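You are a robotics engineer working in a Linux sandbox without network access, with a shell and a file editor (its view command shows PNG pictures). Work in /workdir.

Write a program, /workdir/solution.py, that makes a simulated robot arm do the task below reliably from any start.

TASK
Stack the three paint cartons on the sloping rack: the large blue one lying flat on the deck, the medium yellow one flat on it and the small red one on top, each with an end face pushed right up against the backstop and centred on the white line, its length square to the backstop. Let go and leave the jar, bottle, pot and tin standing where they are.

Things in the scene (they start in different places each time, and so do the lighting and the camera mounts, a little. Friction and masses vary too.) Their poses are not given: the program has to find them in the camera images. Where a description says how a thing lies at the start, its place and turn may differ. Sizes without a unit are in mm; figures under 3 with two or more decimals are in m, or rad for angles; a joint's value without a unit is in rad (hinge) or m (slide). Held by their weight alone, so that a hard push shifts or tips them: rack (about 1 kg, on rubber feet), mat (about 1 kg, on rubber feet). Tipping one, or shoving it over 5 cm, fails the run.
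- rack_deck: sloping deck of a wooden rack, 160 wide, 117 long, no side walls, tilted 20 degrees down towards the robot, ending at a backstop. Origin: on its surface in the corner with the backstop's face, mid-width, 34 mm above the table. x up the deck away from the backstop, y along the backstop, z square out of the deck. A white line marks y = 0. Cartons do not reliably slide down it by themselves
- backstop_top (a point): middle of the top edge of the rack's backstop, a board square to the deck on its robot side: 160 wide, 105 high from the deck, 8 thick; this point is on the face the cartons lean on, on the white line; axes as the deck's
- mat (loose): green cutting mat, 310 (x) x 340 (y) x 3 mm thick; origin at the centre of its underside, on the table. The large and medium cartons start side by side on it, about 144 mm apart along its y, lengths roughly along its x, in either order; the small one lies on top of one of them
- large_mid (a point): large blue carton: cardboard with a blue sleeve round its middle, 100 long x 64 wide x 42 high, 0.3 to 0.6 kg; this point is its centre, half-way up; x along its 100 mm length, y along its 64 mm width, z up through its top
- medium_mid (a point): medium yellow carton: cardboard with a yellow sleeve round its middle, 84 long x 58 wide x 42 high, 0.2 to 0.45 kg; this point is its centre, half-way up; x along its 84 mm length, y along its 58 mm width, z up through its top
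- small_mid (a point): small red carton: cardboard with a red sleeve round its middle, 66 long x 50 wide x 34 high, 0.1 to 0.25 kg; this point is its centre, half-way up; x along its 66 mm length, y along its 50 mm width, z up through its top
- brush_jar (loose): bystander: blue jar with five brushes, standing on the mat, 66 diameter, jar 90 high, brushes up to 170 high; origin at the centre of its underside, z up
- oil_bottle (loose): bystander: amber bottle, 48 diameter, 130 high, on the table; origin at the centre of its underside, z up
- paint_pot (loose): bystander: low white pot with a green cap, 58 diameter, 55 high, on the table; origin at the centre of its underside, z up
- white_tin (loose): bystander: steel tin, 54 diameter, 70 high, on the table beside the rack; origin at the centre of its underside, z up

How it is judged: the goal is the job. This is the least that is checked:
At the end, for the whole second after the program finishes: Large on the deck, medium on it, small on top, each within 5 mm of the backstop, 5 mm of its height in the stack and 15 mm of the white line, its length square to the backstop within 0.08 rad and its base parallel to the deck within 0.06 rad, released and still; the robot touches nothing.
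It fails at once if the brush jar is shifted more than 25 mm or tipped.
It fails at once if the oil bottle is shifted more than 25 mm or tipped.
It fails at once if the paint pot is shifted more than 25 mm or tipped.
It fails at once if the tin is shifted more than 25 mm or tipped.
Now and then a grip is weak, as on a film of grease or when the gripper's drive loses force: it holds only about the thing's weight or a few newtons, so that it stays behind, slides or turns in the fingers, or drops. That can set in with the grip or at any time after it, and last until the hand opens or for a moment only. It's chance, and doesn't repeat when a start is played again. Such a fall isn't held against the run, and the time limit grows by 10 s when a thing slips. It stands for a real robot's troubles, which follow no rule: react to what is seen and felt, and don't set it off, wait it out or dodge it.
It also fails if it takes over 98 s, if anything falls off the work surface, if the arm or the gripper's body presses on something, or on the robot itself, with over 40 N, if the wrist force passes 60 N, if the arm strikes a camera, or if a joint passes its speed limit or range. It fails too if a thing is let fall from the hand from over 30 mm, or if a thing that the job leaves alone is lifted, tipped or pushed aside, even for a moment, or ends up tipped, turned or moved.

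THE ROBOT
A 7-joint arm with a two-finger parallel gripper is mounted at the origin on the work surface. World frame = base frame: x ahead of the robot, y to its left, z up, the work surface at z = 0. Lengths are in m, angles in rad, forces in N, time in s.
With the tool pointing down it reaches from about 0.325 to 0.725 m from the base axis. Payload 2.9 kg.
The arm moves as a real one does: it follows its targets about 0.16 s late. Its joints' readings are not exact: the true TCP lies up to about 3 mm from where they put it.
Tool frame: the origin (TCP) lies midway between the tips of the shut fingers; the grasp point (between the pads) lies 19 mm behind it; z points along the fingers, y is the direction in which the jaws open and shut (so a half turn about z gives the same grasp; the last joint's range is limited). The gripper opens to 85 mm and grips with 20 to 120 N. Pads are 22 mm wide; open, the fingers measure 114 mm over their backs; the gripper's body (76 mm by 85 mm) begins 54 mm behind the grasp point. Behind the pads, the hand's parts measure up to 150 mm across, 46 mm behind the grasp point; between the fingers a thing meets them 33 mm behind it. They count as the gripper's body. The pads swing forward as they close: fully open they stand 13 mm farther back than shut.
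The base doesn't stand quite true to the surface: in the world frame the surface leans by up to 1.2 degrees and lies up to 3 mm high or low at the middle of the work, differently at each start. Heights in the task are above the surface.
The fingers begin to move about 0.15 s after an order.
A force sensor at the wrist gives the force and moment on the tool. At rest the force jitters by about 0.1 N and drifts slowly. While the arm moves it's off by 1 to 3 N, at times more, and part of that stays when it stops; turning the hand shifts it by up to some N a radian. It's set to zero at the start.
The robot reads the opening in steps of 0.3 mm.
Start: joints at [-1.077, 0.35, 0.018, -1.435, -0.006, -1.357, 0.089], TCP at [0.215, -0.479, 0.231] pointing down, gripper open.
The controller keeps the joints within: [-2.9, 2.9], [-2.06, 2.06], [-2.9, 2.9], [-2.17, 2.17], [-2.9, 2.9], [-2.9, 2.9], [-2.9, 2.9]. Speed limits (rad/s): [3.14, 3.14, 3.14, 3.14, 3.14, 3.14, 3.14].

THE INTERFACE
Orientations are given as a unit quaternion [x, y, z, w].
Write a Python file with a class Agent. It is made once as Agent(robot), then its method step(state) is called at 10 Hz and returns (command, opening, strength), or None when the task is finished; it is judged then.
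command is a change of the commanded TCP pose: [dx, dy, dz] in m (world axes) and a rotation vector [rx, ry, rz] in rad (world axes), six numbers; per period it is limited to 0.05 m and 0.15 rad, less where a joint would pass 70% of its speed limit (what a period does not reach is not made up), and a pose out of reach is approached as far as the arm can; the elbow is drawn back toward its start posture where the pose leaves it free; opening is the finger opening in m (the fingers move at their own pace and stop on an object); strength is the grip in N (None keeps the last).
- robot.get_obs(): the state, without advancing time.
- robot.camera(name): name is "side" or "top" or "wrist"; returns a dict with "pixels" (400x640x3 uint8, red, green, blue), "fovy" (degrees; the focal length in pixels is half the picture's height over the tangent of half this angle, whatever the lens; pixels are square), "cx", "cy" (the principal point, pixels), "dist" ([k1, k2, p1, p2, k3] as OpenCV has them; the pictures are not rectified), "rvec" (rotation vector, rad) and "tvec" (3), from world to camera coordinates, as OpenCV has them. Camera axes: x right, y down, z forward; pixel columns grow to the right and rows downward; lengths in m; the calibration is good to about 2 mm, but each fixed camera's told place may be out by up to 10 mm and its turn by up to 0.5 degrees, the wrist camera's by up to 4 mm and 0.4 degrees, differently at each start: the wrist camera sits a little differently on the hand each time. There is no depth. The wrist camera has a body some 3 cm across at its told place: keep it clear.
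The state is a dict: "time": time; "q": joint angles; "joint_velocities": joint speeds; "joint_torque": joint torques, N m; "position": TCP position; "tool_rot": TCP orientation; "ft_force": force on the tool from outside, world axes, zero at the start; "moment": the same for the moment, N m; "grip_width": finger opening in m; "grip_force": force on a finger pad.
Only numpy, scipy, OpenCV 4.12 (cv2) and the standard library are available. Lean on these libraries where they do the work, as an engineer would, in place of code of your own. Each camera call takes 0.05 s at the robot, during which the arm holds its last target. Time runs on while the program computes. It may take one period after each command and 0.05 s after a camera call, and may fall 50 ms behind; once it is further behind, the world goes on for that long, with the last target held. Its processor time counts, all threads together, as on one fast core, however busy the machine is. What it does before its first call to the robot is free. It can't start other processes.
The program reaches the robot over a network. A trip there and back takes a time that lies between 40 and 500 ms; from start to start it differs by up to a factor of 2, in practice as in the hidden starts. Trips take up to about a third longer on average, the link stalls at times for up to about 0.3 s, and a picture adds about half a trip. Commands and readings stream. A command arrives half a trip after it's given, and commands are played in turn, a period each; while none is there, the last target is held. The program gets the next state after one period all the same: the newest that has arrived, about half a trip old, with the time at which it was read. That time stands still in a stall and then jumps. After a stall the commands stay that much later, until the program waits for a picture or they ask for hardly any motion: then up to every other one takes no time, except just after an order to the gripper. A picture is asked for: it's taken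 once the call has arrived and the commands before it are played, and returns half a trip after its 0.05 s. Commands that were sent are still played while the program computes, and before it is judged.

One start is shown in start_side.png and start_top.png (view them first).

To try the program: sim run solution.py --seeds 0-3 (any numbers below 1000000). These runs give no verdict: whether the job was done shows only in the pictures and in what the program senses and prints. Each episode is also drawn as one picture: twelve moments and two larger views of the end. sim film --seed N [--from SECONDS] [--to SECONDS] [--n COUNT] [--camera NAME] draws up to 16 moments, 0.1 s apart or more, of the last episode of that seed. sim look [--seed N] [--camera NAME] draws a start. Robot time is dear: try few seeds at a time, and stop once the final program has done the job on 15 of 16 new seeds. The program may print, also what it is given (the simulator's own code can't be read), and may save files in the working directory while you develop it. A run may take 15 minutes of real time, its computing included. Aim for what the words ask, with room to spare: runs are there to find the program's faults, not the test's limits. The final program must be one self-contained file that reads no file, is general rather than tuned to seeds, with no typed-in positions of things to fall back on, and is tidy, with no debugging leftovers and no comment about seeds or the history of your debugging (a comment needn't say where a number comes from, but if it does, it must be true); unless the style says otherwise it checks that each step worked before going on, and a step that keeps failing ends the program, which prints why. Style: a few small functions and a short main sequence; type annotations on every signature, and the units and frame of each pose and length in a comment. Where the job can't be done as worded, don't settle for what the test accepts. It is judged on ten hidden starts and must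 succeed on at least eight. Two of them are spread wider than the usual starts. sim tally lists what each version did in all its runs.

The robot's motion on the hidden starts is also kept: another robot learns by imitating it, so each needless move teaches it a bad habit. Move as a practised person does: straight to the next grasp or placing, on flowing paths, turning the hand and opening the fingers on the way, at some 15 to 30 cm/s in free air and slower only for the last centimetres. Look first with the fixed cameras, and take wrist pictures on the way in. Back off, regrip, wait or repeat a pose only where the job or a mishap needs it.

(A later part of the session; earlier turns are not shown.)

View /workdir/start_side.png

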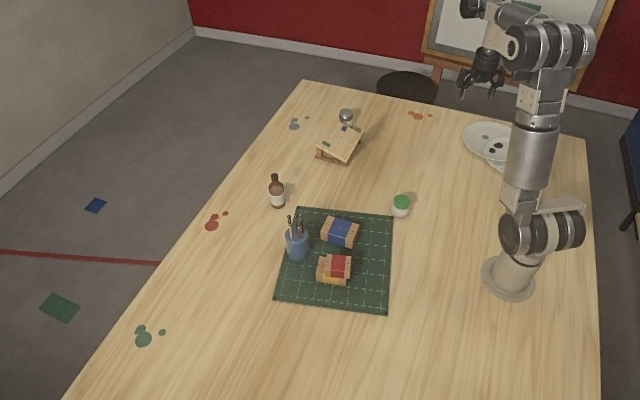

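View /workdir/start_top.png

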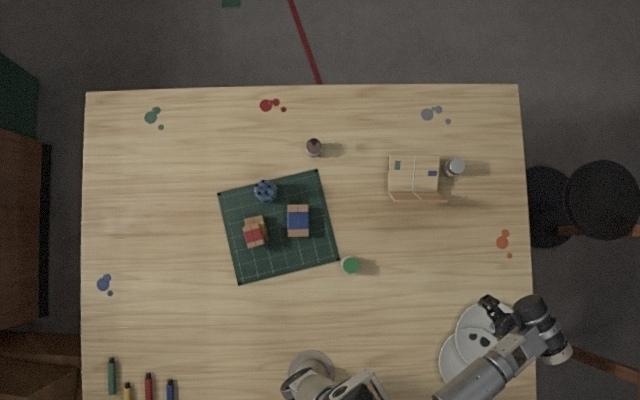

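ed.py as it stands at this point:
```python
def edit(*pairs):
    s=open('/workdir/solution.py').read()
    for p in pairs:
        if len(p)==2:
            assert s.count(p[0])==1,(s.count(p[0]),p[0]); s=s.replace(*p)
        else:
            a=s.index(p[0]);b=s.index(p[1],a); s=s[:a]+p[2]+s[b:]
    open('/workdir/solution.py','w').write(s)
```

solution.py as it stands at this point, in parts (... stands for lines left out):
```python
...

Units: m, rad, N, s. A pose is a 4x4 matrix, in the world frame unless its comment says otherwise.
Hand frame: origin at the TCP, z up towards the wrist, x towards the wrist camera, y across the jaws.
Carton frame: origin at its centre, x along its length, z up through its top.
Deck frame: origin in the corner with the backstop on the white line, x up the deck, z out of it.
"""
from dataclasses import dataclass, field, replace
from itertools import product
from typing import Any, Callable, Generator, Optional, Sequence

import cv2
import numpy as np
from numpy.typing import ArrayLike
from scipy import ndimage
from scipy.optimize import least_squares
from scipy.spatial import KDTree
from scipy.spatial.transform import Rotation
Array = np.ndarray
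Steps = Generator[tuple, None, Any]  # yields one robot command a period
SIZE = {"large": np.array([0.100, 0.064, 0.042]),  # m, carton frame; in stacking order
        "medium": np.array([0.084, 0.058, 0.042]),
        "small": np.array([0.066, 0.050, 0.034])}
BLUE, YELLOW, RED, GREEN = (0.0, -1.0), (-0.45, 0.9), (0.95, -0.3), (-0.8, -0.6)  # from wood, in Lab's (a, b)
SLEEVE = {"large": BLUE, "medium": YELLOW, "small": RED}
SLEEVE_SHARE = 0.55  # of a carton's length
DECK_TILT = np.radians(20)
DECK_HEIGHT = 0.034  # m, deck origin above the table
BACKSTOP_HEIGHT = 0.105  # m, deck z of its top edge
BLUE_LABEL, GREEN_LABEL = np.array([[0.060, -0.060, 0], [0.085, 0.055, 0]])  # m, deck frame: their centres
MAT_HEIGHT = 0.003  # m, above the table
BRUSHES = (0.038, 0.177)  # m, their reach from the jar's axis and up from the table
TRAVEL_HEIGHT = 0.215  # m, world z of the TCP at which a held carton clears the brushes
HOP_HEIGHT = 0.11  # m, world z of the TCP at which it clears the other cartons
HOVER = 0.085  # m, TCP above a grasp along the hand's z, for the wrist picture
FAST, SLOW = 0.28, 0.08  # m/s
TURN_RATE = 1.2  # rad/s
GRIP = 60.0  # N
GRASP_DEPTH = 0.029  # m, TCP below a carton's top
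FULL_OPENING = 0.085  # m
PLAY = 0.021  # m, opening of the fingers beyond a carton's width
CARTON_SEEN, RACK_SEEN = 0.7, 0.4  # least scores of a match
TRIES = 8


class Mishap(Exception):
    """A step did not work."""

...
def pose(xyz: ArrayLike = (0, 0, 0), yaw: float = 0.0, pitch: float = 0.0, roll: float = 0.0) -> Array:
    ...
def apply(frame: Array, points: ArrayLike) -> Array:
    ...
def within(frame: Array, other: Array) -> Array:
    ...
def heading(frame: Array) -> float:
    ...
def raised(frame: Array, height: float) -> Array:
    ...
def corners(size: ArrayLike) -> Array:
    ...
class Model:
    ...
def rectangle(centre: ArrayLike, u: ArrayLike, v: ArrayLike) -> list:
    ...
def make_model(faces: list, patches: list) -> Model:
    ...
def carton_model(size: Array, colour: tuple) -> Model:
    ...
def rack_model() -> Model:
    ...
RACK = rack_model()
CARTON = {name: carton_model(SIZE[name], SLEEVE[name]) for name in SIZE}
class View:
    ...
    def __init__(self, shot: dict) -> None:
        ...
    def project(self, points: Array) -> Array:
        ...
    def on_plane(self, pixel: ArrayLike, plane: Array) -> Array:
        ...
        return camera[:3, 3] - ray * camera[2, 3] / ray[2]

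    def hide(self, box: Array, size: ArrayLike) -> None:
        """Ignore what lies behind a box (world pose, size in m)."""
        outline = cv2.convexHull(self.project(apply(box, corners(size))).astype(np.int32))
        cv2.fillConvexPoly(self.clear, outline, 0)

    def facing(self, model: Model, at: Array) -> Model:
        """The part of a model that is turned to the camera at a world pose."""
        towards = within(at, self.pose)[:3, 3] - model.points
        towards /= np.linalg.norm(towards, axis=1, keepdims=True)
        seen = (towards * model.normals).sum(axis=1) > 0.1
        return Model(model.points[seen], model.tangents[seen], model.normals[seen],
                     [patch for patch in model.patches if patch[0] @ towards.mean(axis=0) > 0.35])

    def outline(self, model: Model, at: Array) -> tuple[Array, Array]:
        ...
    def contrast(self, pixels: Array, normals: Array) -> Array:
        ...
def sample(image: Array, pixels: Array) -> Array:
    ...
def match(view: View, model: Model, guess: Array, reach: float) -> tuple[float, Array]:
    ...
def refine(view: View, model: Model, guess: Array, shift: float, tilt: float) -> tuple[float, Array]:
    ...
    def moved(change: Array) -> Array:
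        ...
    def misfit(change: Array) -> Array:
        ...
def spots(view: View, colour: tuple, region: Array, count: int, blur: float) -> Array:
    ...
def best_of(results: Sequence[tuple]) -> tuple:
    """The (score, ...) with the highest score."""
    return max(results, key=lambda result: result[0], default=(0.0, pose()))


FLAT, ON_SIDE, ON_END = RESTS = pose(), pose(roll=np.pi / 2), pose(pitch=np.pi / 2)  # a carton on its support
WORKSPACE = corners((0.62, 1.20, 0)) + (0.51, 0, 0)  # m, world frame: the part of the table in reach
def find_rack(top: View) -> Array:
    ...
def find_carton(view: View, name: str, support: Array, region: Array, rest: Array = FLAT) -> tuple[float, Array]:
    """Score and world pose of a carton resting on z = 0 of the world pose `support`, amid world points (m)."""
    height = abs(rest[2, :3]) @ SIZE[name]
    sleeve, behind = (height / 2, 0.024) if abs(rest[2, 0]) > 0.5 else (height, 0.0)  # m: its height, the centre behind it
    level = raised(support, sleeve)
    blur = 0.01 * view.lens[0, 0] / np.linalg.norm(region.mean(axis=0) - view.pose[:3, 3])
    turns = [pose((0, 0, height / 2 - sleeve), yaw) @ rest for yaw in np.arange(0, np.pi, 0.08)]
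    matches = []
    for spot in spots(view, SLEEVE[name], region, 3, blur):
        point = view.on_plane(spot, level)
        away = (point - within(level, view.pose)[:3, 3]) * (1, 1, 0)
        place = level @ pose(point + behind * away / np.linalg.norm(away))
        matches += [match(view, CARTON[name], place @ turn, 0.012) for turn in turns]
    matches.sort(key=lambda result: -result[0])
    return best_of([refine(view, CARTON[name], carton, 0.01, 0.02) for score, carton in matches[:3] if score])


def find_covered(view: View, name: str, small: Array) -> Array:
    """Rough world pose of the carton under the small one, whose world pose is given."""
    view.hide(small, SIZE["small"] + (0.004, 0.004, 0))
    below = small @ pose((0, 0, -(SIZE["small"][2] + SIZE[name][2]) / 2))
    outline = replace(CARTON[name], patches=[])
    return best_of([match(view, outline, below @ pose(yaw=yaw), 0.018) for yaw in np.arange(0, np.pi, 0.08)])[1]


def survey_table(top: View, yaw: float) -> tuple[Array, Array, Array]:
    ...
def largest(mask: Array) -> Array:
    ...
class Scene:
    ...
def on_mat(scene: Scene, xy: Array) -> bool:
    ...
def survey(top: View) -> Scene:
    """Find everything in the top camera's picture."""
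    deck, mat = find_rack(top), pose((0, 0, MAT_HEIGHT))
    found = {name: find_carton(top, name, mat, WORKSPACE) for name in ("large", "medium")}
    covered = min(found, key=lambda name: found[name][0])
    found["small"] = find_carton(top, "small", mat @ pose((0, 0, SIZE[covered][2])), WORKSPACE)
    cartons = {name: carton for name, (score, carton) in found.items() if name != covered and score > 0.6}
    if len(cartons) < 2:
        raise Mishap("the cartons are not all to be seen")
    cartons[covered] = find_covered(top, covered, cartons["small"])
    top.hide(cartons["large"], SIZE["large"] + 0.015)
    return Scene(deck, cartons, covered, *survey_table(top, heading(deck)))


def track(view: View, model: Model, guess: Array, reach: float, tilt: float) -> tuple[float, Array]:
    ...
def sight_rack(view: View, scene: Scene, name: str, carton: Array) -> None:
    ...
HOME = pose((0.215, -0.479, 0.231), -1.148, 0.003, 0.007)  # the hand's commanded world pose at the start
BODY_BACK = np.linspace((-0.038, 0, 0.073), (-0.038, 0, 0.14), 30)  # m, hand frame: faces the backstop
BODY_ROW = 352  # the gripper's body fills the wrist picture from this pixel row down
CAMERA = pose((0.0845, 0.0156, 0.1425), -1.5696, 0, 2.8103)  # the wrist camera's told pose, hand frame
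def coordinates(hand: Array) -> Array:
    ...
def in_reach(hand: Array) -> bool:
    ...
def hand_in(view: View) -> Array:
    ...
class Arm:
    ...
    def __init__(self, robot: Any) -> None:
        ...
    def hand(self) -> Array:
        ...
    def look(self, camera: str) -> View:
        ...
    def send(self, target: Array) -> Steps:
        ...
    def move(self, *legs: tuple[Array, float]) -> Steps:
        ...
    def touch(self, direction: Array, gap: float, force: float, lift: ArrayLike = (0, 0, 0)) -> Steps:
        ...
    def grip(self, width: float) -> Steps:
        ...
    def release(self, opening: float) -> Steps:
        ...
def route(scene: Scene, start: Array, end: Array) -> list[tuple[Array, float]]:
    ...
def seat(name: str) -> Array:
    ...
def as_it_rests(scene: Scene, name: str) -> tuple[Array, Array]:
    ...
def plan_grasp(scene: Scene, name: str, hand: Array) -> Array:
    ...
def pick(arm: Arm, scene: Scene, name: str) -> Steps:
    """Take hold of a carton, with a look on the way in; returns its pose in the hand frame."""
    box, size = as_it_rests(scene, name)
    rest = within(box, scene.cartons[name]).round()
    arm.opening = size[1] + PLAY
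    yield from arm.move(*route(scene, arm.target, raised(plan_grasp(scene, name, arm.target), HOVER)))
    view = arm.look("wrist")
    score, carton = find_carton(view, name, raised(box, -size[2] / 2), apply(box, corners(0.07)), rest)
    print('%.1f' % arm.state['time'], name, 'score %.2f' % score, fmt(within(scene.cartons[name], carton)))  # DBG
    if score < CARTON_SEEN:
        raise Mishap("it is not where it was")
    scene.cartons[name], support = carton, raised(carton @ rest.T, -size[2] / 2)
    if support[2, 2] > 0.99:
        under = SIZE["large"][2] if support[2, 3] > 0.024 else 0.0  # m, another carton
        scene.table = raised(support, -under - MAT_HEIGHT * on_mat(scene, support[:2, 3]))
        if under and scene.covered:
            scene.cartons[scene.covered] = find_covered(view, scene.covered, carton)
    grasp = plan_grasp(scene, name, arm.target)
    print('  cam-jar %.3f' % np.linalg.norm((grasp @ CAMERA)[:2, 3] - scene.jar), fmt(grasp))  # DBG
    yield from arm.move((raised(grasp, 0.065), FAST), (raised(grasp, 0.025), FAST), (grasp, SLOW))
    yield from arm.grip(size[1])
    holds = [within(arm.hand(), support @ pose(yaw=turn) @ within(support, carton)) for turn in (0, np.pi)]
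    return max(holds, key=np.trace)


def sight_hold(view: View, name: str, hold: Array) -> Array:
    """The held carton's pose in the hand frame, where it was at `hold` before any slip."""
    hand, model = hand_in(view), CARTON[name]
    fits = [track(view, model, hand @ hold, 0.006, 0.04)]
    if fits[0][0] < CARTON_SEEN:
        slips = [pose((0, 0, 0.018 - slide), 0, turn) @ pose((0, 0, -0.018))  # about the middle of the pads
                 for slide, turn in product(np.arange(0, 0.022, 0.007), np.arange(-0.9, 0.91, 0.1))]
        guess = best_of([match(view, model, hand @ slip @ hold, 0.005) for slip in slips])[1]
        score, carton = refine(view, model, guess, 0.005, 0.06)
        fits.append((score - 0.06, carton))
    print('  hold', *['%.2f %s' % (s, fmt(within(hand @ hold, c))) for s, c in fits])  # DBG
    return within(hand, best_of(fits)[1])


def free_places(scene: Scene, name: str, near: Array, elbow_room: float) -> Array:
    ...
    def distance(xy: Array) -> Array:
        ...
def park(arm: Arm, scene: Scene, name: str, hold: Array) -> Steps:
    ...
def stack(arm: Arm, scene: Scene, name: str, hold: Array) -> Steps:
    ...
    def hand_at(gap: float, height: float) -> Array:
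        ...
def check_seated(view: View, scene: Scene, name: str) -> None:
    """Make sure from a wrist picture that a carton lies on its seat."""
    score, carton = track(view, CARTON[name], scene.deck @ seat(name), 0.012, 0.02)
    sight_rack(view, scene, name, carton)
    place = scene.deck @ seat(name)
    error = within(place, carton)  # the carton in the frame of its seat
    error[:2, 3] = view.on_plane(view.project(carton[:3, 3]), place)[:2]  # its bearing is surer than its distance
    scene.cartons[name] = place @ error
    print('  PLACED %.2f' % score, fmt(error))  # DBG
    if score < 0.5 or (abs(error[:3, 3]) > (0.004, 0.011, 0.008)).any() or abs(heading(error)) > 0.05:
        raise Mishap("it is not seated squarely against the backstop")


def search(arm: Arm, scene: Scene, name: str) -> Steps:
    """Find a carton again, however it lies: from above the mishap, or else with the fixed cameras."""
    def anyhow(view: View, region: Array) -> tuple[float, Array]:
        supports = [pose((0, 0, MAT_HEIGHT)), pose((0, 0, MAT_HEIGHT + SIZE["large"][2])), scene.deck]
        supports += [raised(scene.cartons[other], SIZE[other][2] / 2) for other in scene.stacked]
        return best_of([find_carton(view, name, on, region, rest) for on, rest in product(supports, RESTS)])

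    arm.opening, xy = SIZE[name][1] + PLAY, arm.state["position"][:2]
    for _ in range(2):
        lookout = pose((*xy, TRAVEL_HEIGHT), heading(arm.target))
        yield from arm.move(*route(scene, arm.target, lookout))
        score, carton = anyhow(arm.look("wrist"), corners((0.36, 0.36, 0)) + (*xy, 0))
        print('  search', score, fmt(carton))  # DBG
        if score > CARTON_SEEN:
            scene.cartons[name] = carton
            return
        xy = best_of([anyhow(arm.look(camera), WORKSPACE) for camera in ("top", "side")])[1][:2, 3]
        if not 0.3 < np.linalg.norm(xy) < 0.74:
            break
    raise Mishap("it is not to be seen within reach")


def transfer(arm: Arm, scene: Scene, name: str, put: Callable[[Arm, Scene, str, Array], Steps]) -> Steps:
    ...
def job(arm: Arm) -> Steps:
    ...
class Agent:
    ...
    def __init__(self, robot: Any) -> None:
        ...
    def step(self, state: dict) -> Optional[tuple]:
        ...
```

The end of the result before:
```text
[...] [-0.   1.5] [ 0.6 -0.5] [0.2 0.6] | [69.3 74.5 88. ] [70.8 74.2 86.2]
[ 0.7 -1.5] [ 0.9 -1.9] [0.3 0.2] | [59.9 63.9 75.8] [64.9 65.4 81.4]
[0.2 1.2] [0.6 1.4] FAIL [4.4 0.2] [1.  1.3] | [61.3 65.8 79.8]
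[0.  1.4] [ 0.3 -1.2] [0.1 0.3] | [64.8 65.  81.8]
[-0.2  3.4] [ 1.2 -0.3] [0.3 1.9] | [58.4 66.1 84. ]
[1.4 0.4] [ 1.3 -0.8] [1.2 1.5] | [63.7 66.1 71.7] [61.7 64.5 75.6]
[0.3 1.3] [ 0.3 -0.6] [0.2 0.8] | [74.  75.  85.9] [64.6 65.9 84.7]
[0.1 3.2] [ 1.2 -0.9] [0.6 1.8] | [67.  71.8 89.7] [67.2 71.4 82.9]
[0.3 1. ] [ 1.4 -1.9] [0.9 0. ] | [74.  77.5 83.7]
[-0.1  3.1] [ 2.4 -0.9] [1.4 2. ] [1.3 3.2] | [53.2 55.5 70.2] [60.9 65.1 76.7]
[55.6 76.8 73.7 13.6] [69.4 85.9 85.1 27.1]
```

```bash
cd /workdir; export OMP_NUM_THREADS=1; python3 - <<'E'
from ed import edit
edit(("    matches.sort(","def find_covered",'''    if not best_of(matches)[0]:
        return 0.0, support
    matches = [match(view, CARTON[name], pose(nearer * view.towards(carton[:3, 3])) @ carton, 0.009)
               for _, carton in nlargest(2, matches, key=itemgetter(0)) for nearer in np.linspace(-0.014, 0.014, 5)]
    fits = [refine(view, CARTON[name], carton, 0.005, 0.02) for _, carton in nlargest(3, matches, key=itemgetter(0))]
    return refine(view, CARTON[name], best_of(fits)[1], 0.01, 0.01)


'''),
("    def facing(",'''    def towards(self, points: Array) -> Array:
        """Unit world directions from world points (m) to the camera."""
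        rays = self.pose[:3, 3] - points
        return rays / np.linalg.norm(rays, axis=-1, keepdims=True)

    def facing('''),
("        towards = within(at","        seen =","        towards = self.towards(apply(at, model.points)) @ at[:3, :3]\n"),
("key=lambda result: result[0]","key=itemgetter(0)"),
("from itertools import product\n","from heapq import nlargest\nfrom itertools import product\nfrom operator import itemgetter\n"))
E
python3 t7.py
```

```text
255 min best 0.7563645839691162 err>3 []
[-0.   1.5] [ 0.6 -0.5] [0.2 0.6] | [75.8 87.9 88. ] [72.5 83.9 86.2]
[ 0.7 -1.5] [ 0.9 -1.9] [0.3 0.2] | [64.3 69.2 73.7] [68.2 70.3 81.4]
[0.2 1.2] [0.6 1.4] FAIL [4.4 0.2] [1.  1.3] | [66.7 71.7 80.8]
[0.  1.4] [ 0.3 -1.2] [0.1 0.3] | [64.  65.3 81.7]
[-0.2  3.4] [ 1.2 -0.3] [0.3 1.9] | [64.9 71.5 84.1]
[1.4 0.4] [ 1.3 -0.8] [1.2 1.5] | [66.8 71.6 71.7] [64.6 74.5 75.7]
[0.3 1.3] [ 0.3 -0.6] [0.2 0.8] | [74.6 85.8 85.9] [62.3 64.8 84.6]
[0.1 3.2] [ 1.2 -0.9] [0.6 1.8] | [70.1 75.7 89.7] [68.3 72.8 83. ]
[0.3 1. ] [ 1.4 -1.9] [0.9 0. ] | [75.9 79.3 83.7]
[-0.1  3.1] [ 2.4 -0.9] [1.4 2. ] [1.3 3.2] | [53.7 58.5 70.2] [57.8 62.8 76.6]
[30.5 76.7 73.7 13.3] [70.1 86.2 85.1 49.4]
```

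```bash
cd /workdir; python3 - <<'E'
from ed import edit
edit(("CARTON_SEEN, RACK_SEEN = 0.7, 0.4  # least scores of a match","RACK_SEEN, CARTON_SEEN, CARTON_SURE = 0.4, 0.62, 0.69  # least scores of a match"),
("fits[0][0] < CARTON_SEEN","fits[0][0] < CARTON_SURE"),
("    for _ in range(2):\n        lookout","    for enough in (CARTON_SURE, CARTON_SEEN):\n        lookout"),("if score > CARTON_SEEN:\n            scene","if score > enough:\n            scene"),
("and score > 0.6}","and score > CARTON_SEEN}"),
("if under and scene.covered:",'if under and scene.covered and name == "small":'),
("    print('  PLACED","    if score < 0.5",'''    print(f"{name} carton seen {error[0, 3] * 1000:.1f} mm from the backstop, "
          f"{error[1, 3] * 1000:.1f} mm from the line, turned {heading(error):.3f} rad")
'''))
E
cp solution.py src_dbg.py; grep -v '# DBG' src_dbg.py > solution.py; cat -n solution.py
```

```text
     1	"""Stack three paint cartons against the backstop of a sloping rack.
     2	
     3	Units: m, rad, N, s. A pose is a 4x4 matrix, in the world frame unless its comment says otherwise.
     4	Hand frame: origin at the TCP, z up towards the wrist, x towards the wrist camera, y across the jaws.
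     5	Carton frame: origin at its centre, x along its length, z up through its top.
     6	Deck frame: origin in the corner with the backstop on the white line, x up the deck, z out of it.
     7	"""
     8	from dataclasses import dataclass, field, replace
     9	from heapq import nlargest
    10	from itertools import product
    11	from operator import itemgetter
    12	from typing import Any, Callable, Generator, Optional, Sequence
    13	
    14	import cv2
    15	import numpy as np
    16	from numpy.typing import ArrayLike
    17	from scipy import ndimage
    18	from scipy.optimize import least_squares
    19	from scipy.spatial import KDTree
    20	from scipy.spatial.transform import Rotation
    21	
    22	Array = np.ndarray
    23	Steps = Generator[tuple, None, Any]  # yields one robot command a period
    24	
    25	SIZE = {"large": np.array([0.100, 0.064, 0.042]),  # m, carton frame; in stacking order
    26	        "medium": np.array([0.084, 0.058, 0.042]),
    27	        "small": np.array([0.066, 0.050, 0.034])}
    28	BLUE, YELLOW, RED, GREEN = (0.0, -1.0), (-0.45, 0.9), (0.95, -0.3), (-0.8, -0.6)  # from wood, in Lab's (a, b)
    29	SLEEVE = {"large": BLUE, "medium": YELLOW, "small": RED}
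    30	SLEEVE_SHARE = 0.55  # of a carton's length
    31	DECK_TILT = np.radians(20)
    32	DECK_HEIGHT = 0.034  # m, deck origin above the table
    33	BACKSTOP_HEIGHT = 0.105  # m, deck z of its top edge
    34	BLUE_LABEL, GREEN_LABEL = np.array([[0.060, -0.060, 0], [0.085, 0.055, 0]])  # m, deck frame: their centres
    35	MAT_HEIGHT = 0.003  # m, above the table
    36	BRUSHES = (0.038, 0.177)  # m, their reach from the jar's axis and up from the table
    37	TRAVEL_HEIGHT = 0.215  # m, world z of the TCP at which a held carton clears the brushes
    38	HOP_HEIGHT = 0.11  # m, world z of the TCP at which it clears the other cartons
    39	HOVER = 0.085  # m, TCP above a grasp along the hand's z, for the wrist picture
    40	FAST, SLOW = 0.28, 0.08  # m/s
    41	TURN_RATE = 1.2  # rad/s
    42	GRIP = 60.0  # N
    43	GRASP_DEPTH = 0.029  # m, TCP below a carton's top
    44	FULL_OPENING = 0.085  # m
    45	PLAY = 0.021  # m, opening of the fingers beyond a carton's width
    46	RACK_SEEN, CARTON_SEEN, CARTON_SURE = 0.4, 0.62, 0.69  # least scores of a match
    47	TRIES = 8
    48	
    49	
    50	class Mishap(Exception):
    51	    """A step did not work."""
    52	
    53	
    54	# ---------------------------------------------------------------- geometry
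    55	
    56	def pose(xyz: ArrayLike = (0, 0, 0), yaw: float = 0.0, pitch: float = 0.0, roll: float = 0.0) -> Array:
    57	    """Pose from a position (m) and z-y-x angles (rad) in the parent frame."""
    58	    result = np.eye(4)
    59	    result[:3, :3] = Rotation.from_euler("ZYX", [yaw, pitch, roll]).as_matrix()
    60	    result[:3, 3] = xyz
    61	    return result
    62	
    63	
    64	def apply(frame: Array, points: ArrayLike) -> Array:
    65	    """Points (m) given in `frame`, in its parent frame."""
    66	    return np.asarray(points) @ frame[:3, :3].T + frame[:3, 3]
    67	
    68	
    69	def within(frame: Array, other: Array) -> Array:
    70	    """The pose `other` in `frame`."""
    71	    return np.linalg.solve(frame, other)
    72	
    73	
    74	def heading(frame: Array) -> float:
    75	    """Turn (rad) of the frame's x axis about its parent's z."""
    76	    return float(np.arctan2(frame[1, 0], frame[0, 0]))
    77	
    78	
    79	def raised(frame: Array, height: float) -> Array:
    80	    """A pose moved by `height` (m) along its own z."""
    81	    return frame @ pose((0, 0, height))
    82	
    83	
    84	def corners(size: ArrayLike) -> Array:
    85	    """Corners (m) of a box, in a frame at its centre."""
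    86	    return (np.indices((2, 2, 2)).reshape(3, -1).T - 0.5) * size
    87	
    88	
    89	# ---------------------------------------------------------------- seeing
    90	
    91	@dataclass
    92	class Model:
    93	    """How a thing looks. Points are in m, in its own frame."""
    94	    points: Array  # on its edges
    95	    tangents: Array  # unit direction of the edge at each point
    96	    normals: Array  # of the face to which each point belongs
    97	    patches: list  # (normal of its face, points on a coloured patch, points beside it, its colour)
    98	
    99	
   100	def rectangle(centre: ArrayLike, u: ArrayLike, v: ArrayLike) -> list:
   101	    """The four sides, as pairs of points, of a rectangle with side vectors u and v (m, a model's frame)."""
   102	    ring = centre + np.array([[-1, -1], [1, -1], [1, 1], [-1, 1]]) @ np.array([u, v]) / 2
   103	    return list(zip(ring, np.roll(ring, -1, axis=0)))
   104	
   105	
   106	def make_model(faces: list, patches: list) -> Model:
   107	    """Model with a point every 4 mm along the edges of (normal, edges) faces (m, its own frame)."""
   108	    rows = []
   109	    for normal, edges in faces:
   110	        for start, end in edges:
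   111	            length = np.linalg.norm(end - start)
   112	            rows += [(point, (end - start) / length, normal)
   113	                     for point in np.linspace(start, end, round(length / 0.004) + 1)[1:-1]]
   114	    return Model(*np.swapaxes(rows, 0, 1), patches)
   115	
   116	
   117	def carton_model(size: Array, colour: tuple) -> Model:
   118	    """A carton (size in m, carton frame) with its sleeve."""
   119	    x, y, z = np.diag(size)
   120	    faces, patches = [(end / size[0], rectangle(end / 2, y, z)) for end in (x, -x)], []
   121	    for out, across in ((z, y), (-z, y), (y, z), (-y, z)):
   122	        normal = out / np.linalg.norm(out)
   123	        band = rectangle(out / 2, SLEEVE_SHARE * x, across)
   124	        faces.append((normal, rectangle(out / 2, x, across) + band + band[1::2]))  # the sleeve's edges count double
   125	        sleeve, card = ([p for p, _ in rectangle(out / 2, share * x, 0.55 * across)] for share in (0.25, 0.8))
   126	        patches.append((normal, sleeve, card, colour))
   127	    return make_model(faces, patches)
   128	
   129	
   130	def rack_model() -> Model:
   131	    """The deck and the backstop with the white line and the two labels (m, deck frame)."""
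   132	    x, y, z = np.eye(3)
   133	    faces, patches = [], []
   134	    for centre, length, width, colour in ((BLUE_LABEL, 0.018, 0.030, BLUE), (GREEN_LABEL, 0.030, 0.018, GREEN)):
   135	        faces.append((z, rectangle(centre, length * x, width * y)))
   136	        patches.append((z, [centre], [centre - 0.026 * x, centre + 0.026 * x], colour))
   137	    for normal, side in ((z, 0.117 * x), (x, BACKSTOP_HEIGHT * z)):
   138	        faces.append((normal, rectangle(side / 2, side, 0.160 * y) + rectangle(side / 2, side, 0.004 * y)))
   139	    return make_model(faces, patches)
   140	
   141	
   142	RACK = rack_model()
   143	CARTON = {name: carton_model(SIZE[name], SLEEVE[name]) for name in SIZE}
   144	
   145	
   146	class View:
   147	    """A rectified picture and the pose of the camera that took it."""
   148	
   149	    def __init__(self, shot: dict) -> None:
   150	        focal = shot["pixels"].shape[0] / 2 / np.tan(np.radians(shot["fovy"]) / 2)
   151	        self.lens = np.array([[focal, 0, shot["cx"]], [0, focal, shot["cy"]], [0, 0, 1]])
   152	        self.from_world = pose(shot["tvec"])  # the world in the camera frame
   153	        self.from_world[:3, :3] = Rotation.from_rotvec(shot["rvec"]).as_matrix()
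   154	        self.pose = np.linalg.inv(self.from_world)
   155	        rgb = cv2.undistort(shot["pixels"], self.lens, np.asarray(shot["dist"]))
   156	        self.lab = cv2.GaussianBlur(cv2.cvtColor(rgb, cv2.COLOR_RGB2Lab).astype(np.float32), (0, 0), 0.7)
   157	        self.slopes = [cv2.Sobel(self.lab, -1, *order, scale=1 / 8) for order in ((1, 0), (0, 1))]
   158	        self.tints = {colour: self.lab[..., 1] * colour[0] + self.lab[..., 2] * colour[1]
   159	                      for colour in (BLUE, YELLOW, RED, GREEN)}
   160	        self.clear = np.ones(rgb.shape[:2], np.float32)  # 0 where something is known to be in the way
   161	
   162	    def project(self, points: Array) -> Array:
   163	        """Pixels of world points (m)."""
   164	        rays = apply(self.from_world, points) @ self.lens.T
   165	        return rays[..., :2] / rays[..., 2:]
   166	
   167	    def on_plane(self, pixel: ArrayLike, plane: Array) -> Array:
   168	        """The point (m, frame `plane`) of that frame's z = 0 which is seen at a pixel."""
   169	        camera = within(plane, self.pose)
   170	        ray = camera[:3, :3] @ np.linalg.solve(self.lens, [*pixel, 1])
   171	        return camera[:3, 3] - ray * camera[2, 3] / ray[2]
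   172	
   173	    def hide(self, box: Array, size: ArrayLike) -> None:
   174	        """Ignore what lies behind a box (world pose, size in m)."""
   175	        outline = cv2.convexHull(self.project(apply(box, corners(size))).astype(np.int32))
   176	        cv2.fillConvexPoly(self.clear, outline, 0)
   177	
   178	    def towards(self, points: Array) -> Array:
   179	        """Unit world directions from world points (m) to the camera."""
   180	        rays = self.pose[:3, 3] - points
   181	        return rays / np.linalg.norm(rays, axis=-1, keepdims=True)
   182	
   183	    def facing(self, model: Model, at: Array) -> Model:
   184	        """The part of a model that is turned to the camera at a world pose."""
   185	        towards = self.towards(apply(at, model.points)) @ at[:3, :3]
   186	        seen = (towards * model.normals).sum(axis=1) > 0.1
   187	        return Model(model.points[seen], model.tangents[seen], model.normals[seen],
   188	                     [patch for patch in model.patches if patch[0] @ towards.mean(axis=0) > 0.35])
   189	
   190	    def outline(self, model: Model, at: Array) -> tuple[Array, Array]:
   191	        """Pixels of the model's edge points at a world pose, and the unit normals there."""
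   192	        pixels = self.project(apply(at, model.points))
   193	        along = self.project(apply(at, model.points + 1e-3 * model.tangents)) - pixels
   194	        return pixels, along[:, ::-1] * [1, -1] / np.linalg.norm(along, axis=1, keepdims=True)
   195	
   196	    def contrast(self, pixels: Array, normals: Array) -> Array:
   197	        """Change of colour per pixel along each normal, at a row of pixels for each."""
   198	        across = sum(sample(slope, pixels) * part[:, None, None]
   199	                     for slope, part in zip(self.slopes, normals.T.astype(np.float32)))
   200	        return np.sqrt(across ** 2 @ np.float32([1, 3, 3])) * sample(self.clear, pixels)
   201	
   202	
   203	def sample(image: Array, pixels: Array) -> Array:
   204	    """The image at a 2-D array of pixels; 0 outside it."""
   205	    return cv2.remap(image, pixels.astype(np.float32), None, cv2.INTER_LINEAR)
   206	
   207	
   208	def match(view: View, model: Model, guess: Array, reach: float) -> tuple[float, Array]:
   209	    """Slide a world pose up to `reach` (m) across the view: the best score (0 to 1) and its world pose."""
   210	    model = view.facing(model, guess)
   211	    depth = apply(view.from_world @ guess, model.points.mean(axis=0))[2]
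   212	    pixel_size = depth / view.lens[0, 0]  # m
   213	    count = int(reach / pixel_size / 1.5)
   214	    shifts = np.mgrid[-count:count + 1, -count:count + 1].reshape(2, -1).T.astype(np.float32) * 1.5
   215	    score = np.ones(len(shifts))
   216	    for _, inside, beside, colour in model.patches:
   217	        on, off = (pixels[sample(view.clear, pixels[None])[0] > 0, None]
   218	                   for pixels in (view.project(apply(guess, points)) for points in (inside, beside)))
   219	        if len(on) and len(off):
   220	            tint = view.tints[colour]
   221	            step = sample(tint, on + shifts).mean(axis=0) - sample(tint, off + shifts).max(axis=0)
   222	            score *= np.clip((step - 1) / 4, 0, 1)
   223	    likely = score > 0.7 * score.max()
   224	    score[~likely] = 0
   225	    if likely.any():
   226	        pixels, normals = (rows[::3 if count > 3 else 1] for rows in view.outline(model, guess))
   227	        pixels = pixels[:, None] + shifts[likely]
   228	        strength = view.contrast(pixels, normals)
   229	        visible = np.maximum(sample(view.clear, pixels).sum(axis=0), len(pixels) / 2)
   230	        score[likely] *= (strength / (strength + 3)).sum(axis=0) / visible
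   231	    best = score.argmax()
   232	    return float(score[best]), pose(view.pose[:3, :2] @ shifts[best] * pixel_size) @ guess
   233	
   234	
   235	def refine(view: View, model: Model, guess: Array, shift: float, tilt: float) -> tuple[float, Array]:
   236	    """Fit a world pose to the edges nearby; the guess is good to about `shift` (m) and `tilt` (rad)."""
   237	    model, spread = view.facing(model, guess), np.r_[[shift] * 3, tilt + 0.2 * guess[2, :3] ** 8]
   238	
   239	    def moved(change: Array) -> Array:
   240	        return guess @ pose(change[:3], *change[:2:-1])
   241	
   242	    def misfit(change: Array) -> Array:
   243	        errors = ((view.project(apply(moved(change), model.points)) - found) * normals).sum(axis=1)
   244	        return np.r_[weights * errors, change / spread]
   245	
   246	    change = np.zeros(6)
   247	    for window in (3.0, 2.0, 1.5):  # pixels
   248	        pixels, normals = view.outline(model, moved(change))
   249	        offsets = np.linspace(-2 * window, 2 * window, 25)
   250	        strength = view.contrast(pixels[:, None] + offsets[:, None] * normals[:, None], normals)
   251	        peak = offsets[(strength * np.exp(-0.5 * (offsets / window) ** 2)).argmax(axis=1)]
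   252	        near = strength * np.clip(2 - abs(offsets - peak[:, None]), 0, 1)
   253	        offset = np.average(np.broadcast_to(offsets, near.shape), axis=1, weights=near ** 2 + 1e-9)
   254	        found = pixels + offset[:, None] * normals
   255	        weights = near.max(axis=1) / (near.max(axis=1) + 5) / (1 + (1.5 * offset / window) ** 2)
   256	        change = least_squares(misfit, change, x_scale=spread, max_nfev=3).x
   257	    return match(view, model, moved(change), 0.0)
   258	
   259	
   260	def spots(view: View, colour: tuple, region: Array, count: int, blur: float) -> Array:
   261	    """Pixels where a colour is strongest, inside the outline of some world points (m); blur in pixels."""
   262	    tint = cv2.GaussianBlur(view.tints[colour], (0, 0), blur) - 0.5 * cv2.blur(view.tints[colour], (int(10 * blur),) * 2)
   263	    inside = cv2.fillConvexPoly(np.zeros_like(tint), cv2.convexHull(view.project(region).astype(np.int32)), 1)
   264	    rows, columns = np.nonzero((tint == ndimage.maximum_filter(tint, int(5 * blur))) * inside * view.clear)
< truncated lines 265-513 >
...           if missed:
   514	                break
   515	        raise Mishap("the fingers got no firm hold of it")
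   516	
   517	    def release(self, opening: float) -> Steps:
   518	        """Open the fingers to `opening` (m), and go on from where the hand is if it fell short of its commands."""
   519	        self.opening, self.held_width = opening, 0.0
   520	        for _ in range(25):
   521	            yield from self.send(self.target)
   522	            if self.state["grip_width"] > opening - 0.012:
   523	                break
   524	        else:
   525	            raise Mishap("the fingers do not open")
   526	        if (abs(coordinates(self.hand()) - coordinates(self.target)) > np.repeat([0.008, 0.04], 3)).any():
   527	            self.target = self.hand()
   528	
   529	
   530	def route(scene: Scene, start: Array, end: Array) -> list[tuple[Array, float]]:
   531	    """Legs between two world hand poses: a low hop over the bare mat, else over the top of everything."""
   532	    line = np.linspace(start[:2, 3], end[:2, 3], 20)
   533	    from_jar = np.linalg.norm(line - scene.jar, axis=1)
   534	    past_jar = from_jar.min() < min(0.14, *from_jar[[0, -1]] - 0.005)
   535	    low = np.linalg.norm(line[0] - line[-1]) < 0.04 or (all(on_mat(scene, xy) for xy in line) and not past_jar)
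   536	    height = HOP_HEIGHT if low else TRAVEL_HEIGHT
   537	    over = [pose((0, 0, max(0.0, height - hand[2, 3]))) @ hand for hand in (start, end)]
   538	    return [(hand, FAST) for hand in (*over, end)]
   539	
   540	
   541	# ---------------------------------------------------------------- the job
   542	
   543	def seat(name: str) -> Array:
   544	    """A carton's pose in the finished stack, deck frame."""
   545	    below = list(SIZE)[:list(SIZE).index(name)]
   546	    return pose((SIZE[name][0] / 2, 0, sum(SIZE[other][2] for other in below) + SIZE[name][2] / 2))
   547	
   548	
   549	def as_it_rests(scene: Scene, name: str) -> tuple[Array, Array]:
   550	    """World pose and size (m) of a carton in a frame with z up and y across the faces to grip."""
   551	    carton = scene.cartons[name]
   552	    rest = max(RESTS, key=lambda rest: (carton @ rest.T)[2, 2])
   553	    return carton @ rest.T, abs(rest[:3, :3]) @ SIZE[name]
   554	
   555	
   556	def plan_grasp(scene: Scene, name: str, hand: Array) -> Array:
   557	    """World pose of the handiest grasp, coming from the world pose `hand`, that keeps the camera clear."""
   558	    box, size = as_it_rests(scene, name)
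   559	    choices = []
   560	    for turn, back in product((0, np.pi), (0, 0.15, 0.3, -0.15, -0.3)):  # rad; leaning back draws the camera in
   561	        along = 0.002 + max(back, 0) * (0.075 if name == "large" else 0.02)  # m, keeps the hand off the backstop
   562	        grip = pose((along, 0, size[2] / 2 - GRASP_DEPTH), 0, -back)  # the hand in the carton's frame
   563	        grasp = box @ pose(yaw=turn) @ grip
   564	        yaw, camera = coordinates(grasp)[3], (grasp @ CAMERA)[:3, 3]
   565	        from_brushes = np.subtract((np.linalg.norm(camera[:2] - scene.jar), camera[2]), BRUSHES).clip(0)
   566	        crowding = max(0, 0.027 - np.linalg.norm(from_brushes))  # m
   567	        over_backstop = box[2, 2] < 0.97 and abs(yaw - heading(scene.deck)) > np.pi / 2
   568	        faults = [over_backstop, not in_reach(grasp), not in_reach(scene.deck @ seat(name) @ grip)]
   569	        turning = abs(yaw - heading(scene.deck)) + abs(yaw - coordinates(hand)[3])
   570	        choices.append((-turning - 6 * abs(back) - 600 * crowding - 100 * sum(faults), grasp))
   571	    return best_of(choices)[1]
   572	
   573	
   574	def pick(arm: Arm, scene: Scene, name: str) -> Steps:
   575	    """Take hold of a carton, with a look on the way in; returns its pose in the hand frame."""
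   576	    box, size = as_it_rests(scene, name)
   577	    rest = within(box, scene.cartons[name]).round()
   578	    arm.opening = size[1] + PLAY
   579	    yield from arm.move(*route(scene, arm.target, raised(plan_grasp(scene, name, arm.target), HOVER)))
   580	    view = arm.look("wrist")
   581	    score, carton = find_carton(view, name, raised(box, -size[2] / 2), apply(box, corners(0.07)), rest)
   582	    if score < CARTON_SEEN:
   583	        raise Mishap("it is not where it was")
   584	    scene.cartons[name], support = carton, raised(carton @ rest.T, -size[2] / 2)
   585	    if support[2, 2] > 0.99:
   586	        under = SIZE["large"][2] if support[2, 3] > 0.024 else 0.0  # m, another carton
   587	        scene.table = raised(support, -under - MAT_HEIGHT * on_mat(scene, support[:2, 3]))
   588	        if under and scene.covered and name == "small":
   589	            scene.cartons[scene.covered] = find_covered(view, scene.covered, carton)
   590	    grasp = plan_grasp(scene, name, arm.target)
   591	    yield from arm.move((raised(grasp, 0.065), FAST), (raised(grasp, 0.025), FAST), (grasp, SLOW))
   592	    yield from arm.grip(size[1])
   593	    holds = [within(arm.hand(), support @ pose(yaw=turn) @ within(support, carton)) for turn in (0, np.pi)]
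   594	    return max(holds, key=np.trace)
   595	
   596	
   597	def sight_hold(view: View, name: str, hold: Array) -> Array:
   598	    """The held carton's pose in the hand frame, where it was at `hold` before any slip."""
   599	    hand, model = hand_in(view), CARTON[name]
   600	    fits = [track(view, model, hand @ hold, 0.006, 0.04)]
   601	    if fits[0][0] < CARTON_SURE:
   602	        slips = [pose((0, 0, 0.018 - slide), 0, turn) @ pose((0, 0, -0.018))  # about the middle of the pads
   603	                 for slide, turn in product(np.arange(0, 0.022, 0.007), np.arange(-0.9, 0.91, 0.1))]
   604	        guess = best_of([match(view, model, hand @ slip @ hold, 0.005) for slip in slips])[1]
   605	        score, carton = refine(view, model, guess, 0.005, 0.06)
   606	        fits.append((score - 0.06, carton))
   607	    return within(hand, best_of(fits)[1])
   608	
   609	
   610	def free_places(scene: Scene, name: str, near: Array, elbow_room: float) -> Array:
   611	    """Free places, the handiest from `near` first (m, world x, y), with `elbow_room` (m) clockwise of them."""
   612	    def distance(xy: Array) -> Array:
   613	        return np.linalg.norm(scene.free - xy, axis=1)
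   614	
   615	    crowded = (distance(scene.jar) < 0.16) | (distance(apply(scene.deck, (0.04, 0, 0))[:2]) < 0.21)
   616	    for other in set(SIZE) - {name}:
   617	        crowded |= distance(scene.cartons[other][:2, 3]) < 0.11
   618	    clockwise = scene.free[:, ::-1] * (1, -1) / distance(np.zeros(2))[:, None]
   619	    places = KDTree(scene.free[~crowded])
   620	    for share in (0.5, 1.0):
   621	        crowded |= places.query(scene.free + share * elbow_room * clockwise, distance_upper_bound=0.02)[0] > 0.01
   622	    detour = distance(near) + 0.3 * distance(scene.deck[:2, 3])
   623	    return scene.free[~crowded][np.argsort(detour[~crowded])]
   624	
   625	
   626	def park(arm: Arm, scene: Scene, name: str, hold: Array) -> Steps:
   627	    """Set the held carton (pose `hold`, hand frame) down nearby; one on its side or end is tipped to lie flat."""
   628	    fallen = abs(hold[2, 2]) < 0.4
   629	    for xy in free_places(scene, name, arm.target[:2, 3], 0.14 * fallen):
   630	        bearing = np.arctan2(xy[1], xy[0])
   631	        if not fallen:
   632	            hand = pose((*xy, 0), heading(scene.deck), np.clip(np.arcsin(hold[2, 0]), -0.35, 0.35))
   633	        elif abs(hold[2, 1]) > 0.7:
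   634	            hand = pose((*xy, 0), bearing, roll=0.9)
   635	        else:
   636	            hand = pose((*xy, 0), bearing + np.pi / 2, -1.1)
   637	        if in_reach(hand):
   638	            break
   639	    else:
   640	        raise Mishap("there is no room to set it down")
   641	    lowest = apply(within(scene.table, hand @ hold), corners(SIZE[name]))[:, 2].min()  # m, above the table
   642	    hand[2, 3] += MAT_HEIGHT * on_mat(scene, xy) - lowest
   643	    high, near, low = (pose((0, 0, height)) @ hand for height in (HOVER, 0.03, 0.009))
   644	    yield from arm.move(*route(scene, arm.target, high), (near, FAST), (low, SLOW))
   645	    if not (yield from arm.touch(np.array([0, 0, -1]), 0.007, 2.0)) and arm.firm:
   646	        raise Mishap("the table was not felt")
   647	    centre = (*(hand @ hold)[:2, 3], apply(arm.target @ hold, corners(SIZE[name]))[:, 2].min() + SIZE[name][2] / 2)
   648	    scene.cartons[name] = pose(centre, heading(hand))
   649	    yield from arm.release(FULL_OPENING if fallen else SIZE[name][1] + PLAY)
   650	    if fallen:
   651	        yield from arm.move((raised(arm.target, 0.05), SLOW))
   652	
   653	
   654	def stack(arm: Arm, scene: Scene, name: str, hold: Array) -> Steps:
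   655	    """Put the held carton (pose `hold`, hand frame) on its seat, against the backstop, and check it."""
   656	    def hand_at(gap: float, height: float) -> Array:
   657	        """World hand pose with the carton off its seat by `gap` and `height` (m, deck x and z)."""
   658	        return scene.deck @ pose((gap, 0, height)) @ seat(name) @ np.linalg.inv(hold)
   659	
   660	    if not scene.rack_sighted:
   661	        beside = 0.19 if within(scene.deck, arm.target)[1, 3] > 0 else -0.13  # m, deck y: the carton hides little
   662	        yield from arm.move(*route(scene, arm.target, scene.deck @ pose((0.09, beside, 0.17))))
   663	        view = arm.look("wrist")
   664	        sight_rack(view, scene, name, hand_in(view) @ hold)
   665	    yield from arm.move(*route(scene, arm.target, hand_at(0.022, 0.045)))
   666	    hold, before = sight_hold(arm.look("wrist"), name, hold), hold
   667	    body = apply(within(scene.deck, hand_at(0, 0)), BODY_BACK)
   668	    if hold[2, 2] < 0.9 or ((body[:, 0] < 0.001) & (body[:, 2] < BACKSTOP_HEIGHT)).any():
   669	        yield from park(arm, scene, name, hold)
   670	        raise Mishap("it had turned too far in the fingers")
   671	    gap = 0.005 if np.allclose(apply(hold, corners(0.06)), apply(before, corners(0.06)), atol=0.005) else 0.01  # m
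   672	    yield from arm.move((hand_at(0.014, 0.022), FAST), (hand_at(gap, gap + 0.001), SLOW))
   673	    up_slope, _, normal = scene.deck[:3, :3].T
   674	    yield from arm.touch(-up_slope, gap + 0.002, 2.0, lift=normal)
   675	    yield from arm.touch(-normal, gap + 0.001, 4.0)
   676	    yield from arm.release(SIZE[name][1] + PLAY)
   677	    yield from arm.move((hand_at(0.004, 0.04), FAST), (scene.deck @ pose((0.055, 0, 0.165)), FAST))
   678	    check_seated(arm.look("wrist"), scene, name)
   679	
   680	
   681	def check_seated(view: View, scene: Scene, name: str) -> None:
   682	    """Make sure from a wrist picture that a carton lies on its seat."""
   683	    score, carton = track(view, CARTON[name], scene.deck @ seat(name), 0.012, 0.02)
   684	    sight_rack(view, scene, name, carton)
   685	    place = scene.deck @ seat(name)
   686	    error = within(place, carton)  # the carton in the frame of its seat
   687	    error[:2, 3] = view.on_plane(view.project(carton[:3, 3]), place)[:2]  # its bearing is surer than its distance
   688	    scene.cartons[name] = place @ error
   689	    print(f"{name} carton seen {error[0, 3] * 1000:.1f} mm from the backstop, "
   690	          f"{error[1, 3] * 1000:.1f} mm from the line, turned {heading(error):.3f} rad")
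   691	    if score < 0.5 or (abs(error[:3, 3]) > (0.004, 0.011, 0.008)).any() or abs(heading(error)) > 0.05:
   692	        raise Mishap("it is not seated squarely against the backstop")
   693	
   694	
   695	def search(arm: Arm, scene: Scene, name: str) -> Steps:
   696	    """Find a carton again, however it lies: from above the mishap, or else with the fixed cameras."""
   697	    def anyhow(view: View, region: Array) -> tuple[float, Array]:
   698	        supports = [pose((0, 0, MAT_HEIGHT)), pose((0, 0, MAT_HEIGHT + SIZE["large"][2])), scene.deck]
   699	        supports += [raised(scene.cartons[other], SIZE[other][2] / 2) for other in scene.stacked]
   700	        return best_of([find_carton(view, name, on, region, rest) for on, rest in product(supports, RESTS)])
   701	
   702	    arm.opening, xy = SIZE[name][1] + PLAY, arm.state["position"][:2]
   703	    for enough in (CARTON_SURE, CARTON_SEEN):
   704	        lookout = pose((*xy, TRAVEL_HEIGHT), heading(arm.target))
   705	        yield from arm.move(*route(scene, arm.target, lookout))
   706	        score, carton = anyhow(arm.look("wrist"), corners((0.36, 0.36, 0)) + (*xy, 0))
   707	        if score > enough:
   708	            scene.cartons[name] = carton
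   709	            return
   710	        xy = best_of([anyhow(arm.look(camera), WORKSPACE) for camera in ("top", "side")])[1][:2, 3]
   711	        if not 0.3 < np.linalg.norm(xy) < 0.74:
   712	            break
   713	    raise Mishap("it is not to be seen within reach")
   714	
   715	
   716	def transfer(arm: Arm, scene: Scene, name: str, put: Callable[[Arm, Scene, str, Array], Steps]) -> Steps:
   717	    """Pick a carton and put it down; after a mishap, look where it is and carry on from there."""
   718	    for attempt in range(TRIES):
   719	        try:
   720	            if not arm.held_width:
   721	                if attempt:
   722	                    yield from search(arm, scene, name)
   723	                hold = yield from pick(arm, scene, name)
   724	            elif put is park:
   725	                hold = sight_hold(arm.look("wrist"), name, hold)
   726	            if hold[2, 2] > 0.85:
   727	                return (yield from put(arm, scene, name, hold))
   728	            yield from park(arm, scene, name, hold)
   729	        except Mishap as mishap:
   730	            print(f"{arm.state['time']:.1f} s, {name} carton: {mishap}")
   731	    raise Mishap(f"{TRIES} tries with the {name} carton failed")
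   732	
   733	
   734	def job(arm: Arm) -> Steps:
   735	    """Stack the cartons in order, setting the small one aside when it is in the way."""
   736	    scene = survey(arm.look("top"))
   737	    for name in SIZE:
   738	        if name == scene.covered:
   739	            yield from transfer(arm, scene, "small", park)
   740	            scene.covered = ""
   741	        yield from transfer(arm, scene, name, stack)
   742	        scene.stacked.append(name)
   743	
   744	
   745	class Agent:
   746	    """Plays the job one period at a time."""
   747	
   748	    def __init__(self, robot: Any) -> None:
   749	        cv2.setNumThreads(1)
   750	        self.arm = Arm(robot)
   751	        self.steps = job(self.arm)
   752	
   753	    def step(self, state: dict) -> Optional[tuple]:
   754	        self.arm.state = state
   755	        try:
   756	            return next(self.steps, None)
   757	        except Mishap as mishap:
   758	            print(f"Stopped: {mishap}")
   759	            return None
```

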